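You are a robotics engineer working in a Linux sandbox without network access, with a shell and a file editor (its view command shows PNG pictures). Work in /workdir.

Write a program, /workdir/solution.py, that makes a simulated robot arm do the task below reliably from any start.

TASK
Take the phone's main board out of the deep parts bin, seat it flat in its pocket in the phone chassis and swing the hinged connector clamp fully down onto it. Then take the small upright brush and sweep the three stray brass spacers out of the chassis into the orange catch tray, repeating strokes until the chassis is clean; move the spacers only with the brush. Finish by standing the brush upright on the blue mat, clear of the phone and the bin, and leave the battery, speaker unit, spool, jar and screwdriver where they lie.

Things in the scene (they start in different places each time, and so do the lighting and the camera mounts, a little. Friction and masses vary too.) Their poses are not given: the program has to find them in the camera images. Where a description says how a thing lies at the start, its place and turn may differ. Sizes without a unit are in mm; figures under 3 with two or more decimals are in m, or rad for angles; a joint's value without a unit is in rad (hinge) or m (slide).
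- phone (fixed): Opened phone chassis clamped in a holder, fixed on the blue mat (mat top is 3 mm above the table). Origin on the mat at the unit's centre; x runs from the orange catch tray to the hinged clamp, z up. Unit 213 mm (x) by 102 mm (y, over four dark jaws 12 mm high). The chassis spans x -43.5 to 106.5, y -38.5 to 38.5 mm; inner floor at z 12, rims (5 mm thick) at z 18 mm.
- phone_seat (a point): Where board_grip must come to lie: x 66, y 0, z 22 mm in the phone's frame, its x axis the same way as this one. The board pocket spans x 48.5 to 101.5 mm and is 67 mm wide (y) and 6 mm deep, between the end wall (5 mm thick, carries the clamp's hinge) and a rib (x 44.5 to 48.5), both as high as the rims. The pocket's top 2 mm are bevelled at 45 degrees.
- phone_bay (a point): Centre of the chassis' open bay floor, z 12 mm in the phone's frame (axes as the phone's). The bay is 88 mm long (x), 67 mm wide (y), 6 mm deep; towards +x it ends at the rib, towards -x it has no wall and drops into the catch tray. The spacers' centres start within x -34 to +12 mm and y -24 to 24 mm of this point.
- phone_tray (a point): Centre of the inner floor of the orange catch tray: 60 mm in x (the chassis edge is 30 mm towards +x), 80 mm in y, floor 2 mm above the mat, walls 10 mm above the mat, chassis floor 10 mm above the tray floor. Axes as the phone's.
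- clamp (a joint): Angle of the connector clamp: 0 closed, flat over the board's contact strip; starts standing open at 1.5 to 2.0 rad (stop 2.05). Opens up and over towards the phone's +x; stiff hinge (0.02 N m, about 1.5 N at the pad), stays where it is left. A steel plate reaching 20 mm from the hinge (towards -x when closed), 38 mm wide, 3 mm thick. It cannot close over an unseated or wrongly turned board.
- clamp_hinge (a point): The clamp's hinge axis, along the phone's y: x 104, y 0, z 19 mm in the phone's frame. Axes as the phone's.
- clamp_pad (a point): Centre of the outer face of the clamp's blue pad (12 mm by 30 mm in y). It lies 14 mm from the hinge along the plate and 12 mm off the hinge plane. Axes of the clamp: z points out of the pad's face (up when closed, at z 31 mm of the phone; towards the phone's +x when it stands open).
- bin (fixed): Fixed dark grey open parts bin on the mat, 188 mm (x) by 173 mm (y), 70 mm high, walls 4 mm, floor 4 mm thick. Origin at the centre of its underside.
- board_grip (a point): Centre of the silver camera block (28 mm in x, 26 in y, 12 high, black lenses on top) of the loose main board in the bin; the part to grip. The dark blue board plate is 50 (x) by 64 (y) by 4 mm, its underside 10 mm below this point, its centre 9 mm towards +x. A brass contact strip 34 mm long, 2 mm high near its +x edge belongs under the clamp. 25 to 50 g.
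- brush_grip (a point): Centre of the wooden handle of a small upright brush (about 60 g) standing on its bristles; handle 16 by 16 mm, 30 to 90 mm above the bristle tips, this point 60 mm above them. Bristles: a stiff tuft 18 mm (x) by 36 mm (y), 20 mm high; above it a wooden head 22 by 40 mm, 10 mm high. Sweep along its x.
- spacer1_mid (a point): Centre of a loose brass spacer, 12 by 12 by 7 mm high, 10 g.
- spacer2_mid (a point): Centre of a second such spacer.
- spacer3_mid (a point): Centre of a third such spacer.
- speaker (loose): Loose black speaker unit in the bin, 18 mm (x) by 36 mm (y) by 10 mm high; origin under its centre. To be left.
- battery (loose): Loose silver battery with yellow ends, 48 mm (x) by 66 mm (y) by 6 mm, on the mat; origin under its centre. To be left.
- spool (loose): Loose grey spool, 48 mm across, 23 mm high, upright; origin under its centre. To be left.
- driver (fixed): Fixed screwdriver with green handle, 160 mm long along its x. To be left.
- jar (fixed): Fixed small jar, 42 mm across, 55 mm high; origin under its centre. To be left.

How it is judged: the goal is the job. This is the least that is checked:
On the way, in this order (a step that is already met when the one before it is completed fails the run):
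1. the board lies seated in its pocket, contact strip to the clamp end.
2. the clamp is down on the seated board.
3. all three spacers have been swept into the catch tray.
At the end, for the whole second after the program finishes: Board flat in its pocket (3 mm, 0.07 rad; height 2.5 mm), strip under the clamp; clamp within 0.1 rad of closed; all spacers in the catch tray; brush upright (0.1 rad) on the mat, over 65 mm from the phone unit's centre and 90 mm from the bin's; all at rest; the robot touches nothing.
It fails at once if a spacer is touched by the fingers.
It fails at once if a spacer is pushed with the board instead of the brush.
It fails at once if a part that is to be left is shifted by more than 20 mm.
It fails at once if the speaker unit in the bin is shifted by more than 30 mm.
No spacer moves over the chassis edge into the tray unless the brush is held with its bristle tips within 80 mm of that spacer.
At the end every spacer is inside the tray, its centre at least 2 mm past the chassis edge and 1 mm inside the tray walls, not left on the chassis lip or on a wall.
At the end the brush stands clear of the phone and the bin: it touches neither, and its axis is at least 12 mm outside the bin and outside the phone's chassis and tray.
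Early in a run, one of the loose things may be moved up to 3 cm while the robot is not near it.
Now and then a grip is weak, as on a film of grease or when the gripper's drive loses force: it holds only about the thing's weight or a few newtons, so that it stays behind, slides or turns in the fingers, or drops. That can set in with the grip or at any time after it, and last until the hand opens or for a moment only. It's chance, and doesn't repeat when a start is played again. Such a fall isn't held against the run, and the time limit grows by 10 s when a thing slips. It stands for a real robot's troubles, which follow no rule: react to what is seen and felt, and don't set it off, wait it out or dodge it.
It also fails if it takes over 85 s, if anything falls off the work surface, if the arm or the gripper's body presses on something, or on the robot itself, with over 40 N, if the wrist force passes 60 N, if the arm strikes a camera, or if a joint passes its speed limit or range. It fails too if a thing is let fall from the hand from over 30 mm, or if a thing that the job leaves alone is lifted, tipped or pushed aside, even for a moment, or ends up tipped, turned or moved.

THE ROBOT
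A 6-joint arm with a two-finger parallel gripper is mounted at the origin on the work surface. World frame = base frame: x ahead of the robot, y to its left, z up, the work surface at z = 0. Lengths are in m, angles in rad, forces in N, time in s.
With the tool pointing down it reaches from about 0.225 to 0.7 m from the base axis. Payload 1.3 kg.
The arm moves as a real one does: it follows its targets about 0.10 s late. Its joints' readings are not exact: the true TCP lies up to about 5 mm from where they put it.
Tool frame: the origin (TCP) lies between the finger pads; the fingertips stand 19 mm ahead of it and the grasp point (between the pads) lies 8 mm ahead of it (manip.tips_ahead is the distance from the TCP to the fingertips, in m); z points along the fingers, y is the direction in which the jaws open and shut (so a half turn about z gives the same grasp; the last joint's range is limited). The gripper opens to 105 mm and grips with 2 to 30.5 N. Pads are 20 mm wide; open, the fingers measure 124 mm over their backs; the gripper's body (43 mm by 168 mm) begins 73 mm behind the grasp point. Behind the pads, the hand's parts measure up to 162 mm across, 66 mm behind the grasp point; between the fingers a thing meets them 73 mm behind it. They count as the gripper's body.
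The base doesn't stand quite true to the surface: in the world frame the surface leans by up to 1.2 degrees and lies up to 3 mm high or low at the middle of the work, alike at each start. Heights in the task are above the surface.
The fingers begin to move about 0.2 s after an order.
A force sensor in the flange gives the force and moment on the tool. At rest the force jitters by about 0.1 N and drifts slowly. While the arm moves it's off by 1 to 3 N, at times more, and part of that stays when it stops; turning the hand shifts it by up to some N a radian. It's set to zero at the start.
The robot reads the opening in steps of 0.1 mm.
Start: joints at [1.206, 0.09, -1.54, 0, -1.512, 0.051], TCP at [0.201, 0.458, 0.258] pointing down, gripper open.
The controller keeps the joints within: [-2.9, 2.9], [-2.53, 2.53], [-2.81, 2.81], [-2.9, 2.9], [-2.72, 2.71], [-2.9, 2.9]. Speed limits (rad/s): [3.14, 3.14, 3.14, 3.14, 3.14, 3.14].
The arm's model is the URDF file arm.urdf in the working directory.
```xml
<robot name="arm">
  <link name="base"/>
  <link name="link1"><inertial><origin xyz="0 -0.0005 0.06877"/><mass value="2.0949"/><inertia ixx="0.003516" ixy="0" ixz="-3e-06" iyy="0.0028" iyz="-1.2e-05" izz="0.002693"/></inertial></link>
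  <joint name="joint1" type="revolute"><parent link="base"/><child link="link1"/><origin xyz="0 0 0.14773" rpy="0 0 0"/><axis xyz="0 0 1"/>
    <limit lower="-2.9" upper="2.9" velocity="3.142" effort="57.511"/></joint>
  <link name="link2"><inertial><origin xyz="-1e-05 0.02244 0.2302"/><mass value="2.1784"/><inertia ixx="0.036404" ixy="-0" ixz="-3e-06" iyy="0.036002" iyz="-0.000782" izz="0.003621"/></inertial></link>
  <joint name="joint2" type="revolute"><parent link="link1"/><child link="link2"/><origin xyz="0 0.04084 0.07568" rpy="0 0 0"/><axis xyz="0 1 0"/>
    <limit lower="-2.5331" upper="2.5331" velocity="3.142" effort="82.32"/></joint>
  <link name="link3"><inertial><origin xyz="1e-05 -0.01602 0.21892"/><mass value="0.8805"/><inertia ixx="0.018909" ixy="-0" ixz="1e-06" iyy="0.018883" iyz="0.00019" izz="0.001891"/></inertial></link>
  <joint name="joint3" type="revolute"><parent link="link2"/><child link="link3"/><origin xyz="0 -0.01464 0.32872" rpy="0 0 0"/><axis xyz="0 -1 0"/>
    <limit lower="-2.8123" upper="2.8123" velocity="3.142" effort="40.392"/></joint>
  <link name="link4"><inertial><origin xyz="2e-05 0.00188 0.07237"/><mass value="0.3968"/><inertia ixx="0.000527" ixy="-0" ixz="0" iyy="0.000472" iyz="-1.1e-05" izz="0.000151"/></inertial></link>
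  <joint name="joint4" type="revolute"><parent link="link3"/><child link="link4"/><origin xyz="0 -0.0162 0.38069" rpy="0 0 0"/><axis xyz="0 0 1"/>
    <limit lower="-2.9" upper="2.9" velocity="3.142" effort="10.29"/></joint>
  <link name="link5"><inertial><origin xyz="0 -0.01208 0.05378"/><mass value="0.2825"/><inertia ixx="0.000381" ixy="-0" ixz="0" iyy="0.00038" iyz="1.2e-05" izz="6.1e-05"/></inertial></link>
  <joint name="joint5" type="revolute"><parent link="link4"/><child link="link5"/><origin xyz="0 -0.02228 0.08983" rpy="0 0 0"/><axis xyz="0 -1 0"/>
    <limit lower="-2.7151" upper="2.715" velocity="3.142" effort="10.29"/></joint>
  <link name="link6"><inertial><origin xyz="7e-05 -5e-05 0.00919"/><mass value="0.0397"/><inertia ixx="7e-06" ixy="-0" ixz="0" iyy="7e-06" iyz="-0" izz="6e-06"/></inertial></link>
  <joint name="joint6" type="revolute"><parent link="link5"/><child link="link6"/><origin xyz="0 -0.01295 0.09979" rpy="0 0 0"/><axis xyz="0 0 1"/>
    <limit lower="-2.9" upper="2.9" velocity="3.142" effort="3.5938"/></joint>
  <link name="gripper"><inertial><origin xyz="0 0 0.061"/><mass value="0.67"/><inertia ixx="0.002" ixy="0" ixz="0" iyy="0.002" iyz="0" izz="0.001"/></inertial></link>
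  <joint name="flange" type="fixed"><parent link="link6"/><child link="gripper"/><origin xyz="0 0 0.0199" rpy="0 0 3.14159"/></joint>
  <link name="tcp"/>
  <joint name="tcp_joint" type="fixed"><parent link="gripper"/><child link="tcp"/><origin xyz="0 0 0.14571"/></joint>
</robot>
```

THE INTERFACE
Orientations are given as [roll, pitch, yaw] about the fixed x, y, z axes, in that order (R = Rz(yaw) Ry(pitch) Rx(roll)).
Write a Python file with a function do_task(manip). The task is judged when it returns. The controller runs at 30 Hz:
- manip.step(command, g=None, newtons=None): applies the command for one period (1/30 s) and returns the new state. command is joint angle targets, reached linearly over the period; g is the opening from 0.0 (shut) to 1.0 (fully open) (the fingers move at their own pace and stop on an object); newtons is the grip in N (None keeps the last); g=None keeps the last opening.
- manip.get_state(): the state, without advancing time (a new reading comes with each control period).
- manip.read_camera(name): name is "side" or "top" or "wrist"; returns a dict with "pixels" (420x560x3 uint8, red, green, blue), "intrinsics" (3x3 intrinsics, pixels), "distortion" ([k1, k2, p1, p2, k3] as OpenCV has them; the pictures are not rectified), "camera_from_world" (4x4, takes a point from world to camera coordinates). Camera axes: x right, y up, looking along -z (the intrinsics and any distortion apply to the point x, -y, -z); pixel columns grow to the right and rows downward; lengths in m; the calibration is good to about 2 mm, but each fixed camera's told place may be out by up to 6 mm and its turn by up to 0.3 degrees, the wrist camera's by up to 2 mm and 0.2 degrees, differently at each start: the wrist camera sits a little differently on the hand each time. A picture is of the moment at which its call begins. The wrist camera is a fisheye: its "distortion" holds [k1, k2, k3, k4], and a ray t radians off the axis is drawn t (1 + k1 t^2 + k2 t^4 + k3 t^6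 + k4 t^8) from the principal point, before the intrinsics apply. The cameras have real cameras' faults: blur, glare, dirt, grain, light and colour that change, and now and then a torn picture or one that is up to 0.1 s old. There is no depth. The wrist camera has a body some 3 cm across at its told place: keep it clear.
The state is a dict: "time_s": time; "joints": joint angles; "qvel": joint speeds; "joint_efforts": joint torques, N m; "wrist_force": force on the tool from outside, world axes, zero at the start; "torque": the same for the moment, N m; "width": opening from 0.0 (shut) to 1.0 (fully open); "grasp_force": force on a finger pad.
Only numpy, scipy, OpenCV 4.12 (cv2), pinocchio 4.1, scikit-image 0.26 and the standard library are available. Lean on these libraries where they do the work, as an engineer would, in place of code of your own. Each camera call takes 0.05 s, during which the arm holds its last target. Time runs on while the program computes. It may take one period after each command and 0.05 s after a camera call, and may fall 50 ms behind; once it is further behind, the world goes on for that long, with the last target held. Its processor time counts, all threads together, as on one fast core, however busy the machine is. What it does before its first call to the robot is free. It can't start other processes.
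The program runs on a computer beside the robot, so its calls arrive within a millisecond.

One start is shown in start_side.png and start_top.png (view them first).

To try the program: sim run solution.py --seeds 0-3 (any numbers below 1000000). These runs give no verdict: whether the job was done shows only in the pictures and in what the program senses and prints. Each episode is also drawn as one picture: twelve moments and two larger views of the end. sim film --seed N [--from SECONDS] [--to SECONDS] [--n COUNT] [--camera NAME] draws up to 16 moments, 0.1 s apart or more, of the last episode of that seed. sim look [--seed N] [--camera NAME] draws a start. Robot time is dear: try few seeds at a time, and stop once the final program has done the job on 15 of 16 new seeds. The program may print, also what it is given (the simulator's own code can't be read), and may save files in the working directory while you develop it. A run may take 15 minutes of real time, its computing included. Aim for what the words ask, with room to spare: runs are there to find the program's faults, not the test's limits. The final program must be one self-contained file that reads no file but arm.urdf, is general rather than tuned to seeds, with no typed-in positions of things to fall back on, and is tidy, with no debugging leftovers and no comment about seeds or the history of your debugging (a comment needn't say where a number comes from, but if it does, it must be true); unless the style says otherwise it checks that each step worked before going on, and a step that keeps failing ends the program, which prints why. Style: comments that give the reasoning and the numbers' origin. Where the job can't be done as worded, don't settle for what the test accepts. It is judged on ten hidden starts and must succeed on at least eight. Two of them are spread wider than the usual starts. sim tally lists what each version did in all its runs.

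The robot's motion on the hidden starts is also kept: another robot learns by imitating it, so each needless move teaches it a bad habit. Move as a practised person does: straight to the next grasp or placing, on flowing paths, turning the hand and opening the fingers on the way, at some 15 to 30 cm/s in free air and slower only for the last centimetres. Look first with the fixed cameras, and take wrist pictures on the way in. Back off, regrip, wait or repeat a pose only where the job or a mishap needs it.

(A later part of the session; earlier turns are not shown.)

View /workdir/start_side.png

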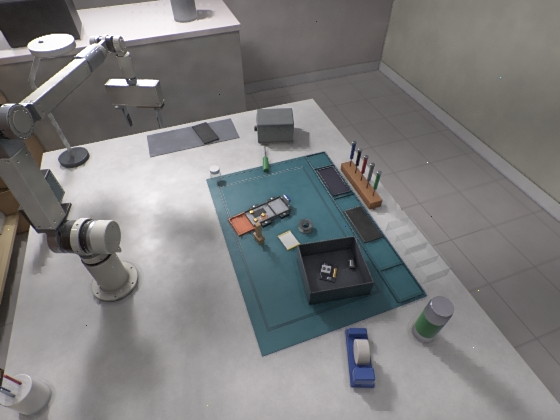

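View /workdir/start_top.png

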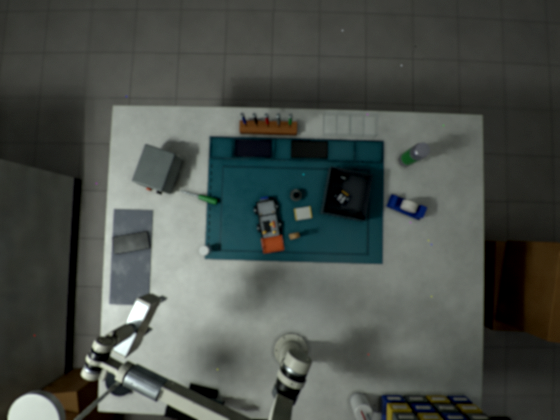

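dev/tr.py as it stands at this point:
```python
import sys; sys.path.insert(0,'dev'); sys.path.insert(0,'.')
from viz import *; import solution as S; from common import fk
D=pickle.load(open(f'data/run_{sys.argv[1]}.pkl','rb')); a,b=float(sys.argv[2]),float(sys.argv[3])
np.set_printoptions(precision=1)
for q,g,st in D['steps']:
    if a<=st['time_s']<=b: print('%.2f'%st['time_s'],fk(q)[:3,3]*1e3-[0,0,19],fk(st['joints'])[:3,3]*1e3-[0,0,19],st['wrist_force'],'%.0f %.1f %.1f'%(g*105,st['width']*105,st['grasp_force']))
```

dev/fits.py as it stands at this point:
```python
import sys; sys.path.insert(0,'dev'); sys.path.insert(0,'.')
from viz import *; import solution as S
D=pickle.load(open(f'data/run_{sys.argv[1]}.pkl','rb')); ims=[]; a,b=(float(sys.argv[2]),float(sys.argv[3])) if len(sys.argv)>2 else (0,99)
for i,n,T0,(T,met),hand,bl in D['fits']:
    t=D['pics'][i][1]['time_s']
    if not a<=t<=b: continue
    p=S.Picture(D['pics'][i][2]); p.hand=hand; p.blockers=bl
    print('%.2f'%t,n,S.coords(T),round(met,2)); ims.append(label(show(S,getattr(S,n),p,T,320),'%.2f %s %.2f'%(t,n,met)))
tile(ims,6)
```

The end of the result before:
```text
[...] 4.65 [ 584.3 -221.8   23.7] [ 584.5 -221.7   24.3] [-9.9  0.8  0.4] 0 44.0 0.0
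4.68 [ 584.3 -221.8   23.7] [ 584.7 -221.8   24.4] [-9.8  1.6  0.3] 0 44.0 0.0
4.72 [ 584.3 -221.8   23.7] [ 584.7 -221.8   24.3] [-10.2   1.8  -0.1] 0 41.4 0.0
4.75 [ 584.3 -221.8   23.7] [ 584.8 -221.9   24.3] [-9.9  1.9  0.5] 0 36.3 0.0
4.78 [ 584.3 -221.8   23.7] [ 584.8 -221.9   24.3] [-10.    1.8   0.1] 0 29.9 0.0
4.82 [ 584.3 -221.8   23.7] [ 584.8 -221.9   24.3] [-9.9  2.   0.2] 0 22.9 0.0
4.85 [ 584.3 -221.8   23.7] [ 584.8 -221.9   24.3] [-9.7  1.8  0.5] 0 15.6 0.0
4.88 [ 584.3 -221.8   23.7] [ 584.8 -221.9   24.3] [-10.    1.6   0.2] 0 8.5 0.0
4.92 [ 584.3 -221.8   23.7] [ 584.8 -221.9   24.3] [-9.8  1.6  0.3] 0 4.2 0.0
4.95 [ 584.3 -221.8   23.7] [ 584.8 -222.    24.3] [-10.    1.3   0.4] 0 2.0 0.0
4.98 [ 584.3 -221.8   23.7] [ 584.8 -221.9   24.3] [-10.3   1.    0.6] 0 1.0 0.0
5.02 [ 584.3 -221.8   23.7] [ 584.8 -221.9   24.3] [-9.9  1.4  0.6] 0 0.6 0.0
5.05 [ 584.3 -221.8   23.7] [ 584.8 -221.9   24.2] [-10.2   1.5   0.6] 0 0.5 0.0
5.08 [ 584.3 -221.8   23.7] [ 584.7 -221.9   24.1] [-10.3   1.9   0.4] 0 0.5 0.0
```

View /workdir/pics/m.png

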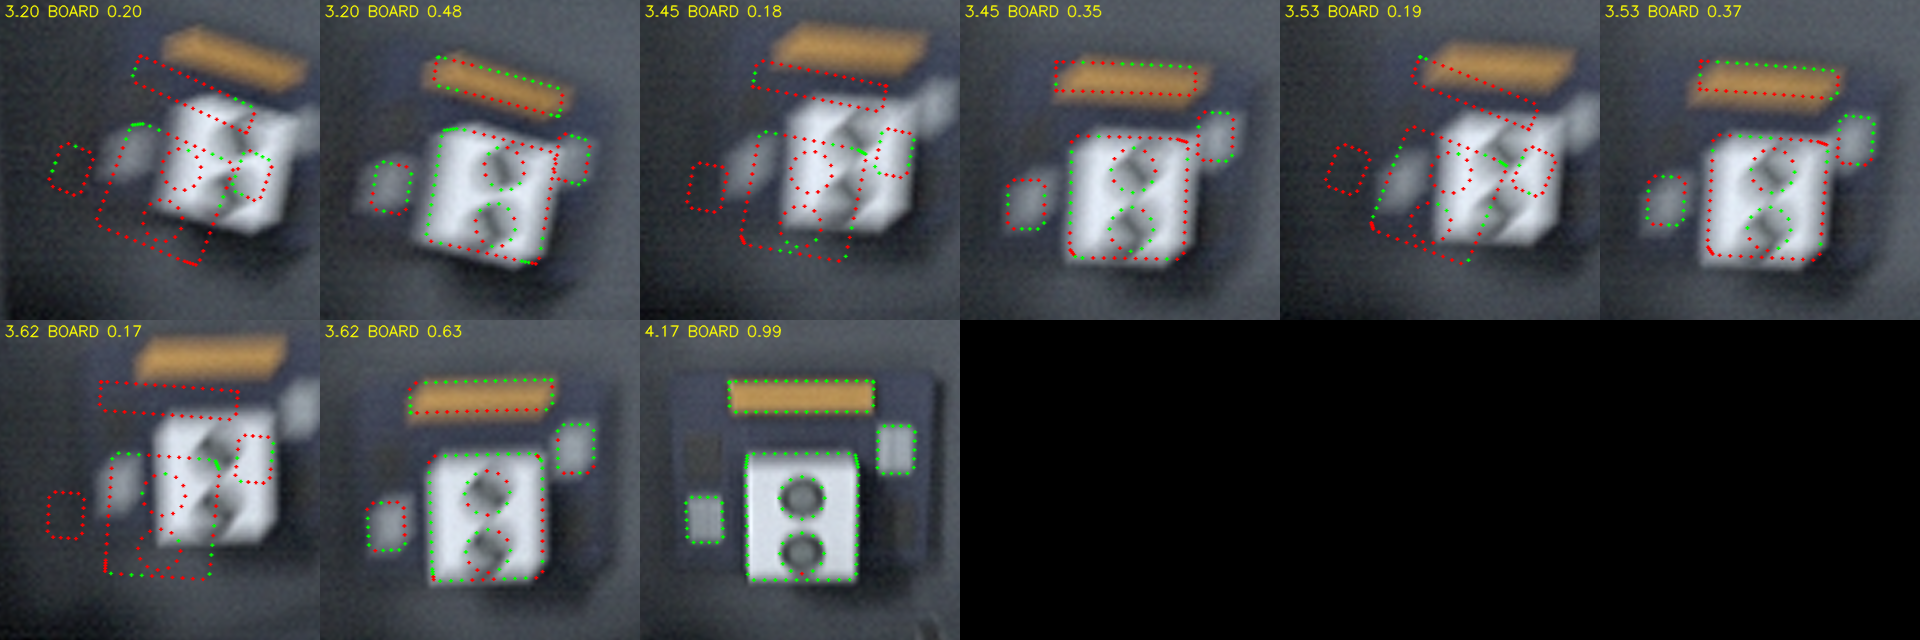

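```bash
cd /workdir; python3 dev/tr.py 0 5.4 10.3;python3 dev/tr.py 0 17.3 20;  python3 dev/fits.py 0 >/dev/null
```

View /workdir/pics/m.png

```text
5.42 [ 612.4 -122.2  111.6] [ 611.8 -107.3  120.4] [ 7.8 -9.1 -1.9] 0 25.1 25.0
5.45 [ 612.3 -125.6  107.2] [ 611.7 -113.5  119.1] [  8.  -10.    0.8] 0 25.1 25.0
5.48 [ 612.2 -128.2  101.9] [ 611.7 -118.8  116.6] [  8.1 -11.6   0.2] 0 25.1 25.0
5.52 [ 612.2 -129.8   95.8] [ 611.9 -123.2  113.1] [  7.2 -12.    1.7] 0 25.1 25.0
5.55 [ 612.1 -130.8   89.4] [ 612.7 -126.6  109. ] [ 8.5 -9.6  2.1] 0 25.1 25.0
5.58 [ 612.1 -131.2   83. ] [ 613.6 -129.2  104.2] [  7.9 -10.9   1.1] 0 25.1 25.0
5.62 [ 612.1 -131.3   76.9] [ 613.9 -130.7   98.4] [  8.  -10.2   0.5] 0 25.1 25.0
5.65 [ 612.1 -131.3   71.6] [ 613.9 -131.5   91.9] [  7.8 -10.7   0.8] 0 25.1 25.0
5.68 [ 612.1 -131.3   67.3] [ 613.6 -131.8   85.3] [  9.3 -10.    0.5] 0 25.1 25.0
5.72 [ 612.1 -131.4   64. ] [ 613.2 -131.8   79.1] [  9.4 -12.    0.2] 0 25.1 25.0
5.75 [ 612.1 -131.4   61. ] [ 612.9 -131.8   73.6] [  9.  -10.9  -0.3] 0 25.1 25.0
5.83 [ 612.1 -131.4   60.2] [ 612.  -131.6   63.7] [  9.1 -10.7  -1.8] 0 25.1 25.0
5.87 [ 612.1 -131.5   59.7] [ 611.9 -131.6   61.9] [  9.1 -10.9  -0.6] 0 25.1 25.0
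5.90 [ 612.  -131.6   58.5] [ 612.  -131.6   61.1] [  8.6 -11.3  -0.3] 0 25.1 25.0
5.93 [ 611.9 -131.8   56.8] [ 612.3 -131.7   60.6] [  9.3 -10.3  -0.3] 0 25.1 25.0
5.97 [ 611.7 -132.1   54.8] [ 612.6 -131.7   60.1] [  9.2 -10.8   0.7] 0 25.1 25.0
6.00 [ 611.6 -132.4   52.9] [ 612.8 -131.8   59.2] [ 9.6 -9.6  0.3] 0 25.1 25.0
6.03 [ 611.4 -132.6   50.9] [ 612.9 -131.9   57.8] [  9. -10.  -0.] 0 25.1 25.0
6.07 [ 611.3 -132.9   48.9] [ 612.8 -131.9   55.9] [ 8.9 -9.5  0.1] 0 25.1 25.0
6.10 [ 611.1 -133.2   47. ] [ 612.5 -132.1   53.8] [ 8.9 -9.3 -0.1] 0 25.1 25.0
6.13 [ 610.9 -133.5   45. ] [ 612.1 -132.3   51.5] [  7.9 -10.8  -0.5] 0 25.1 25.0
6.17 [ 610.8 -133.7   43.1] [ 611.8 -132.5   49.3] [  8.4 -10.6   0.2] 0 25.1 25.0
6.20 [ 610.7 -133.9   41.5] [ 611.5 -132.8   47. ] [  8.9 -10.6  -0.1] 0 25.1 25.0
6.23 [ 610.6 -134.1   40.6] [ 611.2 -133.1   44.9] [  7.8 -11.1  -0.5] 0 25.1 25.0
6.27 [ 610.6 -134.1   40.3] [ 610.8 -133.4   43. ] [  7.7 -10.9  -1.1] 0 25.1 25.0
6.30 [ 610.6 -134.1   40.3] [ 610.5 -133.6   41.4] [  7.9 -10.7  -0.7] 0 25.1 25.0
6.38 [ 610.6 -134.1   40.2] [ 610.3 -133.9   39.9] [  8.9 -10.3  -0.6] 0 25.1 25.0
6.42 [ 610.7 -134.1   40. ] [ 610.4 -133.9   39.9] [  8.6 -10.2  -0.6] 0 25.1 25.0
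6.45 [ 611.  -134.2   39.5] [ 610.4 -134.    39.9] [  8.8 -10.2  -0.3] 0 25.1 25.0
6.48 [ 611.3 -134.3   38.7] [ 610.4 -134.    39.8] [  8.7 -10.4   0.1] 0 25.1 25.0
6.52 [ 611.8 -134.4   37.8] [ 610.3 -134.    39.2] [  8.2 -10.9  -0.4] 0 25.1 25.0
6.55 [ 612.2 -134.5   37. ] [ 610.  -134.    38.2] [  7.7 -11.   -0.5] 0 25.1 25.0
6.58 [ 612.4 -134.6   36.4] [ 609.8 -133.9   36.9] [  8.  -10.4  -0.7] 0 25.1 25.0
6.62 [ 612.5 -134.6   35.9] [ 609.9 -134.    35.8] [ 8.3 -9.8 -0.6] 0 25.1 25.0
6.65 [ 612.6 -134.6   35.5] [ 610.1 -134.1   34.9] [  9.1 -10.4  -1. ] 0 25.1 25.0
6.68 [ 612.6 -134.6   35. ] [ 610.5 -134.2   34.5] [ 8.8 -9.9  1.5] 0 25.1 25.0
6.72 [ 612.6 -134.6   34.5] [ 611.  -134.3   34.4] [  8.8 -10.5  -0.1] 0 25.1 25.0
6.75 [ 612.6 -134.6   34.1] [ 611.4 -134.4   34.2] [  8.7 -10.1  -0.4] 0 25.1 25.0
6.78 [ 612.6 -134.6   33.6] [ 611.6 -134.4   33.8] [  8.  -10.4  -0.6] 0 25.1 25.0
6.82 [ 612.6 -134.6   33.1] [ 611.8 -134.5   33.5] [  8.6 -10.4  -0.5] 0 25.1 25.0
6.85 [ 612.6 -134.6   32.7] [ 612.  -134.5   33.3] [  9.1 -10.3  -0.1] 0 25.1 25.0
6.88 [ 612.6 -134.6   32.2] [ 612.2 -134.5   33.1] [  9.  -10.    0.3] 0 25.1 25.0
6.92 [ 612.6 -134.6   31.7] [ 612.4 -134.6   32.8] [  8.4 -10.2   0.7] 0 25.1 25.0
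6.95 [ 612.6 -134.6   31.3] [ 612.5 -134.6   32.6] [  8.6 -10.4   0.4] 0 25.1 25.0
6.98 [ 612.6 -134.6   30.8] [ 612.5 -134.6   32.1] [  8.3 -10.1  -0.5] 0 25.1 25.0
7.02 [ 612.6 -134.6   30.3] [ 612.6 -134.6   31.7] [  8.3 -10.4  -0.7] 0 25.1 25.0
7.05 [ 612.6 -134.6   29.9] [ 612.7 -134.6   31.3] [  8.3 -10.9  -0.5] 0 25.1 25.0
7.08 [ 612.6 -134.6   29.4] [ 612.8 -134.7   30.9] [  8.6 -10.3  -0.6] 0 25.1 25.0
7.12 [ 612.6 -134.6   28.9] [ 612.9 -134.7   30.5] [ 8.2 -9.9 -0.3] 0 25.1 25.0
7.15 [ 612.6 -134.6   28.5] [ 613.  -134.7   30.2] [  8.4 -10.    0. ] 0 25.1 25.0
7.18 [ 612.6 -134.6   28. ] [ 613.2 -134.7   29.8] [ 8.3 -9.8 -0.1] 0 25.1 25.0
7.22 [ 612.6 -134.6   27.5] [ 613.3 -134.7   29.5] [ 8.5 -9.7 -0.6] 0 25.1 25.0
7.25 [ 612.6 -134.6   27.1] [ 613.4 -134.8   29.2] [  8.5 -10.1  -0.3] 0 25.1 25.0
7.28 [ 612.6 -134.6   26.6] [ 613.6 -134.8   29.1] [  8.8 -10.1   0.8] 0 25.1 25.0
7.32 [ 612.6 -134.6   26.1] [ 613.8 -134.9   29. ] [  8.2 -10.4   2.6] 0 25.1 25.0
7.35 [ 612.6 -134.6   25.7] [ 614.  -134.9   29. ] [  7.9 -10.2   4. ] 0 25.1 25.0
7.38 [ 612.6 -134.6   25.2] [ 614.2 -134.9   29. ] [  7.5 -10.5   4.8] 0 25.1 25.0
7.42 [ 614.2 -134.9   29. ] [ 614.4 -135.    29. ] [  6.5 -10.3   6. ] 40 25.1 25.0
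7.45 [ 614.2 -134.9   29. ] [ 614.3 -135.    29. ] [  7.  -10.5   6.1] 40 25.1 25.0
7.48 [ 614.2 -134.9   29. ] [ 614.4 -135.    29. ] [  7.  -10.3   6. ] 40 25.1 25.0
7.52 [ 614.2 -134.9   29. ] [ 614.3 -135.    29. ] [  6.9 -10.5   6. ] 40 25.1 25.0
7.55 [ 614.2 -134.9   29. ] [ 614.4 -135.    29. ] [  6.8 -10.3   6.2] 40 25.1 25.0
7.58 [ 614.2 -134.9   29. ] [ 614.3 -135.    29. ] [  7.1 -10.2   6. ] 40 25.1 25.0
7.62 [ 614.2 -134.9   29. ] [ 614.1 -134.9   28.5] [  8.5 -10.4  -0.9] 40 27.7 0.0
7.65 [ 614.2 -134.9   29. ] [ 614.1 -134.9   28.4] [  8.8 -10.7  -0.3] 40 32.8 0.0
7.68 [ 614.2 -134.9   29. ] [ 614.1 -134.9   28.4] [  8.5 -10.4   0.1] 40 36.4 0.0
7.72 [ 614.2 -134.9   29.1] [ 614.  -134.9   28.3] [  9.  -10.   -0.9] 40 38.2 0.0
7.75 [ 614.2 -135.    29.8] [ 614.2 -134.9   28.5] [  9.1 -10.   -0.2] 40 39.1 0.0
7.78 [ 614.3 -135.    31.5] [ 614.  -134.9   28.3] [ 8.9 -9.6 -1.3] 40 39.5 0.0
7.82 [ 614.4 -135.1   34.2] [ 614.1 -134.9   28.5] [ 9.5 -9.9 -0.2] 40 39.8 0.0
7.85 [ 614.7 -135.2   37.9] [ 613.5 -134.9   28.4] [  9.6 -10.2  -0.1] 40 39.9 0.0
7.88 [ 614.9 -135.4   41.8] [ 612.5 -134.8   28.5] [  8.6 -10.   -0.3] 40 40.0 0.0
7.92 [ 615.1 -135.5   45.8] [ 611.8 -134.9   29.8] [ 8.5 -8.6 -0.9] 40 40.0 0.0
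7.95 [ 615.4 -135.7   52.3] [ 611.7 -135.    32.6] [  7.8 -10.   -0.7] 40 40.0 0.0
8.03 [ 615.7 -135.9   56.3] [ 613.6 -135.6   44.2] [  8.9 -11.1  -0.4] 0 40.0 0.0
8.07 [ 616.2 -136.    57.1] [ 614.6 -135.9   48.4] [ 7.9 -9.4 -0.1] 0 40.0 0.0
8.10 [ 617.2 -136.2   57.2] [ 615.3 -136.    51.9] [  8.9 -10.    0.6] 0 40.0 0.0
8.13 [ 619.2 -136.7   57.2] [ 616.  -136.2   54.5] [  8.  -10.8  -0. ] 0 40.0 0.0
8.17 [ 622.2 -137.3   57.2] [ 616.9 -136.4   56.2] [  7.7 -10.5  -0.7] 0 40.0 0.0
8.20 [ 626.3 -138.2   57.1] [ 618.5 -136.6   58.3] [ 7.  -9.8  0.5] 0 40.0 0.0
8.23 [ 631.5 -139.3   57.1] [ 621.  -137.2   60.1] [  7.5 -10.5   1. ] 0 37.4 0.0
8.27 [ 637.5 -140.6   57. ] [ 624.6 -137.9   61.4] [  8.2 -10.   -0.1] 0 32.3 0.0
8.30 [ 644.1 -142.    56.9] [ 629.  -138.8   62.1] [  8.6 -10.6   0.1] 0 25.9 0.0
8.33 [ 651.  -143.4   56.8] [ 634.2 -139.9   62.5] [  8.3 -12.3   1.1] 0 19.0 0.0
8.37 [ 657.9 -144.9   56.7] [ 640.2 -141.1   62.7] [  7.4 -12.   -0.4] 0 11.6 0.0
8.40 [ 664.3 -146.3   56.7] [ 646.7 -142.5   62.7] [  8.1 -10.6   1.3] 0 5.8 0.0
8.43 [ 670.  -147.5   56.6] [ 653.5 -144.    62.7] [  7.4 -11.5   0. ] 0 2.8 0.0
8.47 [ 674.9 -148.5   56.4] [ 660.1 -145.4   62.5] [  7.8 -10.9  -0.3] 0 1.5 0.0
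8.50 [ 678.6 -149.3   55.7] [ 666.3 -146.7   62.3] [ 8.9 -9.8 -0.1] 0 0.7 0.0
8.53 [ 681.2 -149.9   54. ] [ 671.9 -147.9   62. ] [ 9.2 -9.  -0.8] 0 0.5 0.0
8.57 [ 682.9 -150.2   51.1] [ 676.6 -148.9   61.4] [ 10.  -11.1  -0.7] 0 0.5 0.0
8.60 [ 683.7 -150.4   47.5] [ 680.4 -149.7   60.2] [  9.7 -11.6  -0.3] 0 0.5 0.0
8.63 [ 683.9 -150.4   43.5] [ 683.1 -150.3   58.2] [  9.6 -11.9  -0.5] 0 0.5 0.0
8.67 [ 683.9 -150.4   39.6] [ 684.3 -150.6   55.3] [  8.7 -11.2  -0.4] 0 0.5 0.0
8.70 [ 683.9 -150.4   36.2] [ 684.8 -150.7   51.4] [  8.8 -11.3   1.1] 0 0.5 0.0
8.73 [ 683.9 -150.4   33.7] [ 685.1 -150.7   47.2] [ 9.9 -9.9 -0.1] 0 0.5 0.0
8.77 [ 683.9 -150.4   32.4] [ 685.5 -150.8   43.7] [ 10.3 -10.6  -0.4] 0 0.5 0.0
8.80 [ 683.5 -150.4   32.2] [ 685.5 -150.8   40.5] [  9.5 -10.   -0.8] 0 0.5 0.0
8.83 [ 682.7 -150.2   32.6] [ 685.2 -150.8   37.9] [  8.5 -10.2  -1. ] 0 0.5 0.0
8.87 [ 681.4 -149.9   33.3] [ 684.6 -150.7   36. ] [  8.4 -10.3  -1.2] 0 0.5 0.0
8.90 [ 680.  -149.6   34.1] [ 683.9 -150.5   34.6] [  9.  -11.2   0.3] 0 0.5 0.0
8.93 [ 678.5 -149.3   34.8] [ 682.5 -150.3   32.7] [  7.1 -10.6  -0.3] 0 0.5 0.0
8.97 [ 677.  -149.    35.5] [ 680.7 -149.9   31.5] [  8.3 -11.8   0.3] 0 0.5 0.0
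9.00 [ 675.6 -148.7   36.2] [ 678.9 -149.6   31. ] [  8.4 -11.1   0.1] 0 0.5 0.0
9.03 [ 674.1 -148.4   36.9] [ 677.2 -149.3   31.3] [  8.6 -11.4   0.6] 0 0.5 0.0
9.07 [ 672.6 -148.    37.6] [ 675.8 -149.    32.1] [  8.  -11.3  -0.2] 0 0.5 0.0
9.10 [ 671.2 -147.8   38.5] [ 674.4 -148.8   33.3] [  8.3 -10.5  -0.7] 0 0.5 0.0
9.13 [ 670.1 -147.5   39.6] [ 673.1 -148.5   34.6] [  8.9 -10.5   0.1] 0 0.5 0.0
9.17 [ 668.8 -147.2   40.7] [ 671.9 -148.3   35.9] [ 10.  -10.5  -1.4] 0 0.5 0.5
9.20 [ 667.5 -147.    41.6] [ 670.7 -148.1   37.3] [  9.9 -11.4  -1.4] 0 0.5 0.4
9.23 [ 666.  -146.7   42.5] [ 669.5 -147.9   38.7] [  9.3 -10.4  -1.4] 0 0.5 0.4
9.27 [ 664.6 -146.4   43.2] [ 668.3 -147.6   40. ] [ 10.4 -10.4  -0.3] 0 0.5 0.4
9.30 [ 663.  -146.    43.7] [ 667.1 -147.4   41.3] [  9.9 -10.9  -1.3] 0 0.5 0.4
9.33 [ 661.5 -145.7   44.2] [ 665.7 -147.2   42.4] [ 10.5 -10.4  -1.2] 0 0.5 0.4
9.37 [ 659.9 -145.3   44.5] [ 664.3 -146.9   43.3] [ 10.2 -10.3  -1. ] 0 0.5 0.4
9.40 [ 658.2 -145.    44.6] [ 662.8 -146.6   44. ] [  8.9 -10.9  -0.1] 0 0.5 0.4
9.43 [ 656.6 -144.6   44.7] [ 661.2 -146.3   44.5] [  9.4 -10.3   0.1] 0 0.5 0.4
9.47 [ 655.  -144.3   44.6] [ 659.6 -146.    44.8] [ 10.3 -11.3  -0.3] 0 0.5 0.3
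9.50 [ 653.4 -143.9   44.4] [ 658.  -145.7   45. ] [  9.7 -10.3  -0.6] 0 0.5 0.3
9.53 [ 651.8 -143.6   44. ] [ 656.3 -145.3   45. ] [ 10.4 -10.7  -0.6] 0 0.5 0.3
9.57 [ 650.2 -143.3   43.5] [ 654.7 -145.    44.9] [  9.9 -10.7   0.1] 0 0.5 0.3
9.60 [ 648.7 -142.9   42.9] [ 653.  -144.7   44.6] [ 10.6 -11.3   1.1] 0 0.5 0.3
9.63 [ 647.3 -142.6   42.2] [ 651.4 -144.4   44.2] [ 10.5 -10.8   0.2] 0 0.5 0.3
9.67 [ 646.2 -142.4   41.5] [ 649.8 -144.1   43.7] [  9.6 -11.5   1. ] 0 0.5 0.3
9.70 [ 645.6 -142.2   41. ] [ 648.3 -143.9   43.1] [  9.8 -10.6  -0.1] 0 0.5 0.3
9.73 [ 645.4 -142.2   40.6] [ 647.  -143.6   42.4] [  9.5 -10.6   0.2] 0 0.5 0.3
9.77 [ 645.4 -142.2   40.2] [ 646.  -143.4   41.9] [  8.6 -10.4   0.7] 0 0.5 0.3
9.80 [ 645.4 -142.2   39.8] [ 645.4 -143.2   41.4] [  9.1 -10.8   0.8] 0 0.5 0.4
9.83 [ 645.4 -142.2   39.3] [ 645.1 -143.1   41. ] [  8.5 -11.    2.1] 0 0.5 0.9
9.87 [ 645.4 -142.2   38.8] [ 644.9 -143.1   40.7] [  7.1 -10.9   2.8] 0 0.5 1.5
9.90 [ 645.4 -142.2   38.4] [ 644.9 -143.1   40.6] [  6.1 -10.8   4.1] 0 0.5 1.9
9.93 [ 645.4 -142.2   37.9] [ 644.9 -143.1   40.6] [  5.  -11.    5.2] 0 0.5 2.4
9.97 [ 645.4 -142.2   37.4] [ 645.  -143.1   40.5] [  3.8 -11.3   6.1] 0 0.5 3.0
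10.00 [ 645.  -143.1   40.6] [ 645.  -143.1   40.5] [  3.5 -11.3   7.4] 34 0.5 3.5
10.03 [ 645.  -143.1   41. ] [ 645.  -143.1   40.5] [  3.7 -11.    6.8] 34 0.5 3.4
10.07 [ 645.  -143.1   42.1] [ 645.  -143.1   40.6] [  5.1 -11.2   3.9] 34 0.5 1.7
10.10 [ 645.  -143.1   44.1] [ 645.2 -143.    40.8] [  9.2 -10.7   1.5] 34 0.5 0.2
10.13 [ 645.  -143.1   47.2] [ 645.1 -143.    41. ] [  9.8 -10.4  -0.2] 34 0.5 0.0
10.17 [ 645.  -143.1   51.4] [ 644.5 -142.9   41.5] [ 8.8 -9.6 -0.7] 34 0.5 0.0
10.20 [ 645.  -143.1   56.7] [ 643.5 -142.7   42.7] [  8.2 -10.1  -1.7] 34 3.0 0.0
10.23 [ 645.  -143.1   62.8] [ 642.4 -142.5   44.8] [ 7.4 -9.5 -1.2] 34 8.1 0.0
10.27 [ 645.  -143.1   74.8] [ 641.9 -142.4   48.6] [  7.6 -10.9  -2.4] 34 14.6 0.0
17.30 [ 496.4 -122.7   72.1] [ 500.4 -124.7   71.9] [  7.8 -10.1   0.8] 0 15.8 25.0
17.38 [ 496.4 -122.7   72.2] [ 497.1 -124.    71.9] [  9.1 -11.2   0. ] 0 15.8 25.0
17.42 [ 496.3 -122.7   72.8] [ 496.7 -123.9   71.9] [  8.8 -11.   -0.4] 0 15.8 25.0
17.45 [ 496.3 -122.7   74.4] [ 496.4 -123.9   71.9] [  8.5 -11.2  -0.6] 0 15.8 25.0
17.48 [ 496.2 -122.7   77.1] [ 496.3 -123.8   72. ] [  8.7 -11.1  -1.8] 0 15.8 25.0
17.52 [ 496.1 -122.7   80.7] [ 496.2 -123.8   72.7] [  9.  -10.4  -2.6] 0 15.8 25.0
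17.55 [ 496.  -122.7   84.9] [ 495.9 -123.7   74.2] [ 8.8 -9.8 -2.8] 0 15.8 25.0
17.58 [ 495.8 -122.7   89.3] [ 495.6 -123.5   76.8] [ 8.7 -9.9 -2.3] 0 15.8 25.0
17.62 [ 495.8 -122.6   93.1] [ 495.3 -123.4   80.3] [ 9.1 -9.5 -1.7] 0 15.8 25.0
17.65 [ 495.9 -122.5   96.1] [ 495.  -123.2   84.2] [ 8.8 -9.7 -1.8] 0 15.8 25.0
17.68 [ 496.4 -122.1   98. ] [ 494.8 -123.    88.1] [ 7.4 -9.3 -0.4] 0 15.8 25.0
17.72 [ 497.6 -121.4   98.8] [ 494.6 -122.7   91.5] [ 6.9 -9.3 -0.4] 0 15.8 25.0
17.75 [ 499.4 -120.3   99. ] [ 494.8 -122.3   94.2] [  7.7 -10.3  -0.4] 0 15.8 25.0
17.78 [ 502.  -118.8   99. ] [ 495.6 -121.7   96.2] [  7.8 -10.6   0.3] 0 15.8 25.0
17.82 [ 505.3 -116.8   99. ] [ 497.  -120.8   97.7] [  7.8 -11.1  -1.2] 0 15.8 25.0
17.85 [ 509.5 -114.3   99. ] [ 499.4 -119.5   99.6] [  8.8 -10.   -0.9] 0 15.8 25.0
17.88 [ 514.3 -111.4   99. ] [ 502.4 -117.9  100.9] [  8.9 -10.3  -0.4] 0 15.8 25.0
17.92 [ 519.8 -108.2   98.9] [ 506.1 -115.8  101.7] [ 8.6 -9.6 -0.2] 0 15.8 25.0
17.95 [ 525.7 -104.7   98.9] [ 510.4 -113.3  102.2] [ 7.6 -9.1  1.3] 0 15.8 25.0
17.98 [ 531.9 -101.    98.9] [ 515.3 -110.4  102.3] [  6.2 -10.2  -0. ] 0 15.8 25.0
18.02 [538.2 -97.3  98.9] [ 520.8 -107.2  102.4] [  6.5 -11.2  -1.3] 0 15.8 25.0
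18.05 [544.5 -93.5  98.8] [ 526.6 -103.7  102.4] [  7.  -12.1   0. ] 0 15.8 25.0
18.08 [550.8 -89.8  98.8] [ 532.7 -100.1  102.4] [  8.8 -11.4  -0.5] 0 15.8 25.0
18.12 [557.1 -86.   98.8] [539.  -96.3 102.4] [  8.5 -11.9  -1.2] 0 15.8 25.0
18.15 [563.5 -82.3  98.8] [545.3 -92.6 102.4] [  6.5 -13.1  -1.4] 0 15.8 25.0
18.18 [569.8 -78.6  98.7] [551.7 -88.8 102.4] [  6.6 -14.9  -2. ] 0 15.8 25.0
18.22 [576.1 -74.8  98.7] [558.  -85.  102.4] [  6.8 -15.8  -0.7] 0 15.8 25.0
18.25 [582.4 -71.1  98.7] [564.3 -81.2 102.4] [  6.5 -15.1  -1.9] 0 15.8 25.0
18.28 [588.7 -67.3  98.7] [570.6 -77.4 102.4] [  9.2 -14.3  -0.6] 0 15.8 25.0
18.32 [595.  -63.6  98.6] [577.  -73.7 102.5] [  8.  -13.7   0. ] 0 15.8 25.0
18.35 [601.3 -59.9  98.6] [583.3 -69.9 102.5] [  8.5 -14.1   0.9] 0 15.8 25.0
18.38 [607.3 -56.3  98.6] [589.6 -66.2 102.5] [  9.6 -14.3   1.7] 0 15.8 25.0
18.42 [613.  -52.9  98.6] [595.9 -62.5 102.5] [  6.  -14.4   1. ] 0 15.8 25.0
18.45 [618.1 -49.9  98.5] [602.  -58.8 102.5] [  6.6 -14.7  -0.5] 0 15.8 25.0
18.48 [625.4 -45.5  98.5] [607.9 -55.3 102.5] [  7.4 -16.6  -1.9] 0 15.8 25.0
18.57 [630.3 -42.6  98.4] [621.5 -47.3 102.4] [  8.1 -14.3   0.6] 0 15.8 25.0
18.60 [632.1 -41.6  97.7] [624.5 -45.3 102.2] [  5.6 -15.1  -0.9] 0 15.8 25.0
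18.63 [633.2 -40.9  96. ] [627.4 -43.6 101.9] [  6.9 -15.   -1.1] 0 15.8 25.0
18.67 [633.8 -40.5  93.2] [630.1 -42.1 101.5] [  7.2 -16.4  -1.2] 0 15.8 25.0
18.70 [633.9 -40.4  89.5] [631.9 -41.  100.5] [  8.1 -16.7  -0.3] 0 15.8 25.0
18.73 [633.9 -40.4  85.6] [633.  -40.4  98.7] [  7.  -15.7   0.5] 0 15.8 25.0
18.77 [633.9 -40.3  81.6] [633.8 -40.1  95.8] [  6.8 -16.4   0. ] 0 15.8 25.0
18.80 [633.9 -40.3  77.6] [634.8 -40.   92.9] [  6.9 -15.1   0.8] 0 15.8 25.0
18.83 [633.9 -40.3  73.7] [635.6 -40.1  89.4] [  7.  -14.6   0.2] 0 15.8 25.0
18.87 [633.8 -40.2  70.5] [635.7 -40.2  85.4] [  6.9 -15.3  -0.5] 0 15.8 25.0
18.90 [633.8 -40.2  68.3] [635.5 -40.2  81. ] [  7.7 -15.9  -0.7] 0 15.8 25.0
18.93 [633.8 -40.2  67. ] [635.  -40.3  76.6] [  7.5 -15.5  -1.7] 0 15.8 25.0
18.97 [633.8 -40.2  66.3] [634.4 -40.3  72.8] [  6.6 -15.9  -1.4] 0 15.8 25.0
19.00 [633.8 -40.2  65.8] [633.9 -40.3  69.9] [  6.4 -17.6  -1.1] 0 15.8 25.0
19.03 [633.8 -40.2  65.3] [633.6 -40.3  67.9] [  6.8 -16.3  -0.7] 0 15.8 25.0
19.07 [633.8 -40.2  64.9] [633.5 -40.3  66.7] [  6.4 -16.8  -0.9] 0 15.8 25.0
19.10 [633.8 -40.2  64.4] [633.7 -40.3  66.1] [  7.2 -16.3  -0.2] 0 15.8 25.0
19.13 [633.8 -40.2  63.9] [633.9 -40.3  65.7] [  7.1 -16.4  -0.3] 0 15.8 25.0
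19.17 [633.8 -40.2  63.5] [634.  -40.3  65.4] [  7.1 -16.   -0.1] 0 15.8 25.0
19.20 [633.8 -40.2  63. ] [634.2 -40.3  65.1] [  6.7 -16.    0. ] 0 15.8 25.0
19.23 [633.8 -40.2  62.5] [634.2 -40.3  64.6] [  6.5 -15.5   0.1] 0 15.8 25.0
19.27 [633.8 -40.2  62.1] [634.2 -40.3  64.2] [  6.5 -16.1  -0.5] 0 15.8 25.0
19.30 [633.8 -40.2  61.6] [634.2 -40.3  63.6] [  6.2 -16.2  -0.5] 0 15.8 25.0
19.33 [633.8 -40.2  61.1] [634.1 -40.3  63.1] [  6.1 -16.7  -1.1] 0 15.8 25.0
19.37 [633.8 -40.2  60.7] [634.1 -40.3  62.5] [  6.2 -16.9  -1.3] 0 15.8 25.0
19.40 [633.8 -40.2  60.2] [634.  -40.3  61.9] [  6.6 -17.   -1.2] 0 15.8 25.0
19.43 [633.8 -40.2  59.7] [634.  -40.2  61.4] [  6.9 -16.1  -0.3] 0 15.8 25.0
19.47 [633.8 -40.2  59.3] [633.9 -40.2  60.8] [  6.7 -16.3  -0.3] 0 15.8 25.0
19.50 [633.8 -40.2  58.8] [633.9 -40.2  60.3] [  7.2 -16.1  -0.2] 0 15.8 25.0
19.53 [633.8 -40.2  58.3] [634.  -40.2  60. ] [  6.9 -16.    2.1] 0 15.8 25.0
19.57 [633.8 -40.2  57.9] [634.1 -40.3  60. ] [  6.6 -16.    3.7] 0 15.8 25.0
19.60 [633.8 -40.2  57.5] [634.2 -40.3  60. ] [  6.7 -15.6   3.6] 0 15.8 25.0
19.63 [634.2 -40.3  60. ] [634.5 -40.3  60. ] [  6.1 -15.5   5.1] 34 15.8 25.0
19.67 [634.2 -40.3  60. ] [634.5 -40.3  60. ] [  5.7 -15.5   5.1] 34 15.8 25.0
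19.70 [634.2 -40.3  60. ] [634.5 -40.3  60. ] [  6.1 -15.7   4.8] 34 15.8 25.0
19.73 [634.2 -40.3  60. ] [634.5 -40.3  60. ] [  6.1 -15.7   5.4] 34 15.8 25.0
19.77 [634.2 -40.3  60. ] [634.5 -40.3  60. ] [  6.1 -15.7   5.2] 34 15.8 25.0
19.80 [634.2 -40.3  60. ] [634.5 -40.3  60. ] [  6.  -15.4   5.3] 34 15.8 25.0
19.83 [634.2 -40.3  60. ] [634.2 -40.3  59.6] [  6.2 -16.1  -0.7] 34 18.4 0.0
19.87 [634.2 -40.3  60. ] [634.2 -40.3  59.4] [  7.  -16.3   0.5] 34 23.6 0.0
19.90 [634.2 -40.3  60. ] [634.1 -40.3  59.4] [  6.6 -16.    0.2] 34 28.7 0.0
19.93 [634.2 -40.3  60. ] [634.2 -40.3  59.4] [  7.1 -15.8   0.2] 34 31.4 0.0
19.97 [634.2 -40.3  60. ] [634.1 -40.3  59.3] [  7.2 -16.2   0.6] 34 32.8 0.0
20.00 [634.2 -40.3  60.5] [634.2 -40.3  59.4] [  7.1 -15.8   0.5] 34 33.3 0.0
```

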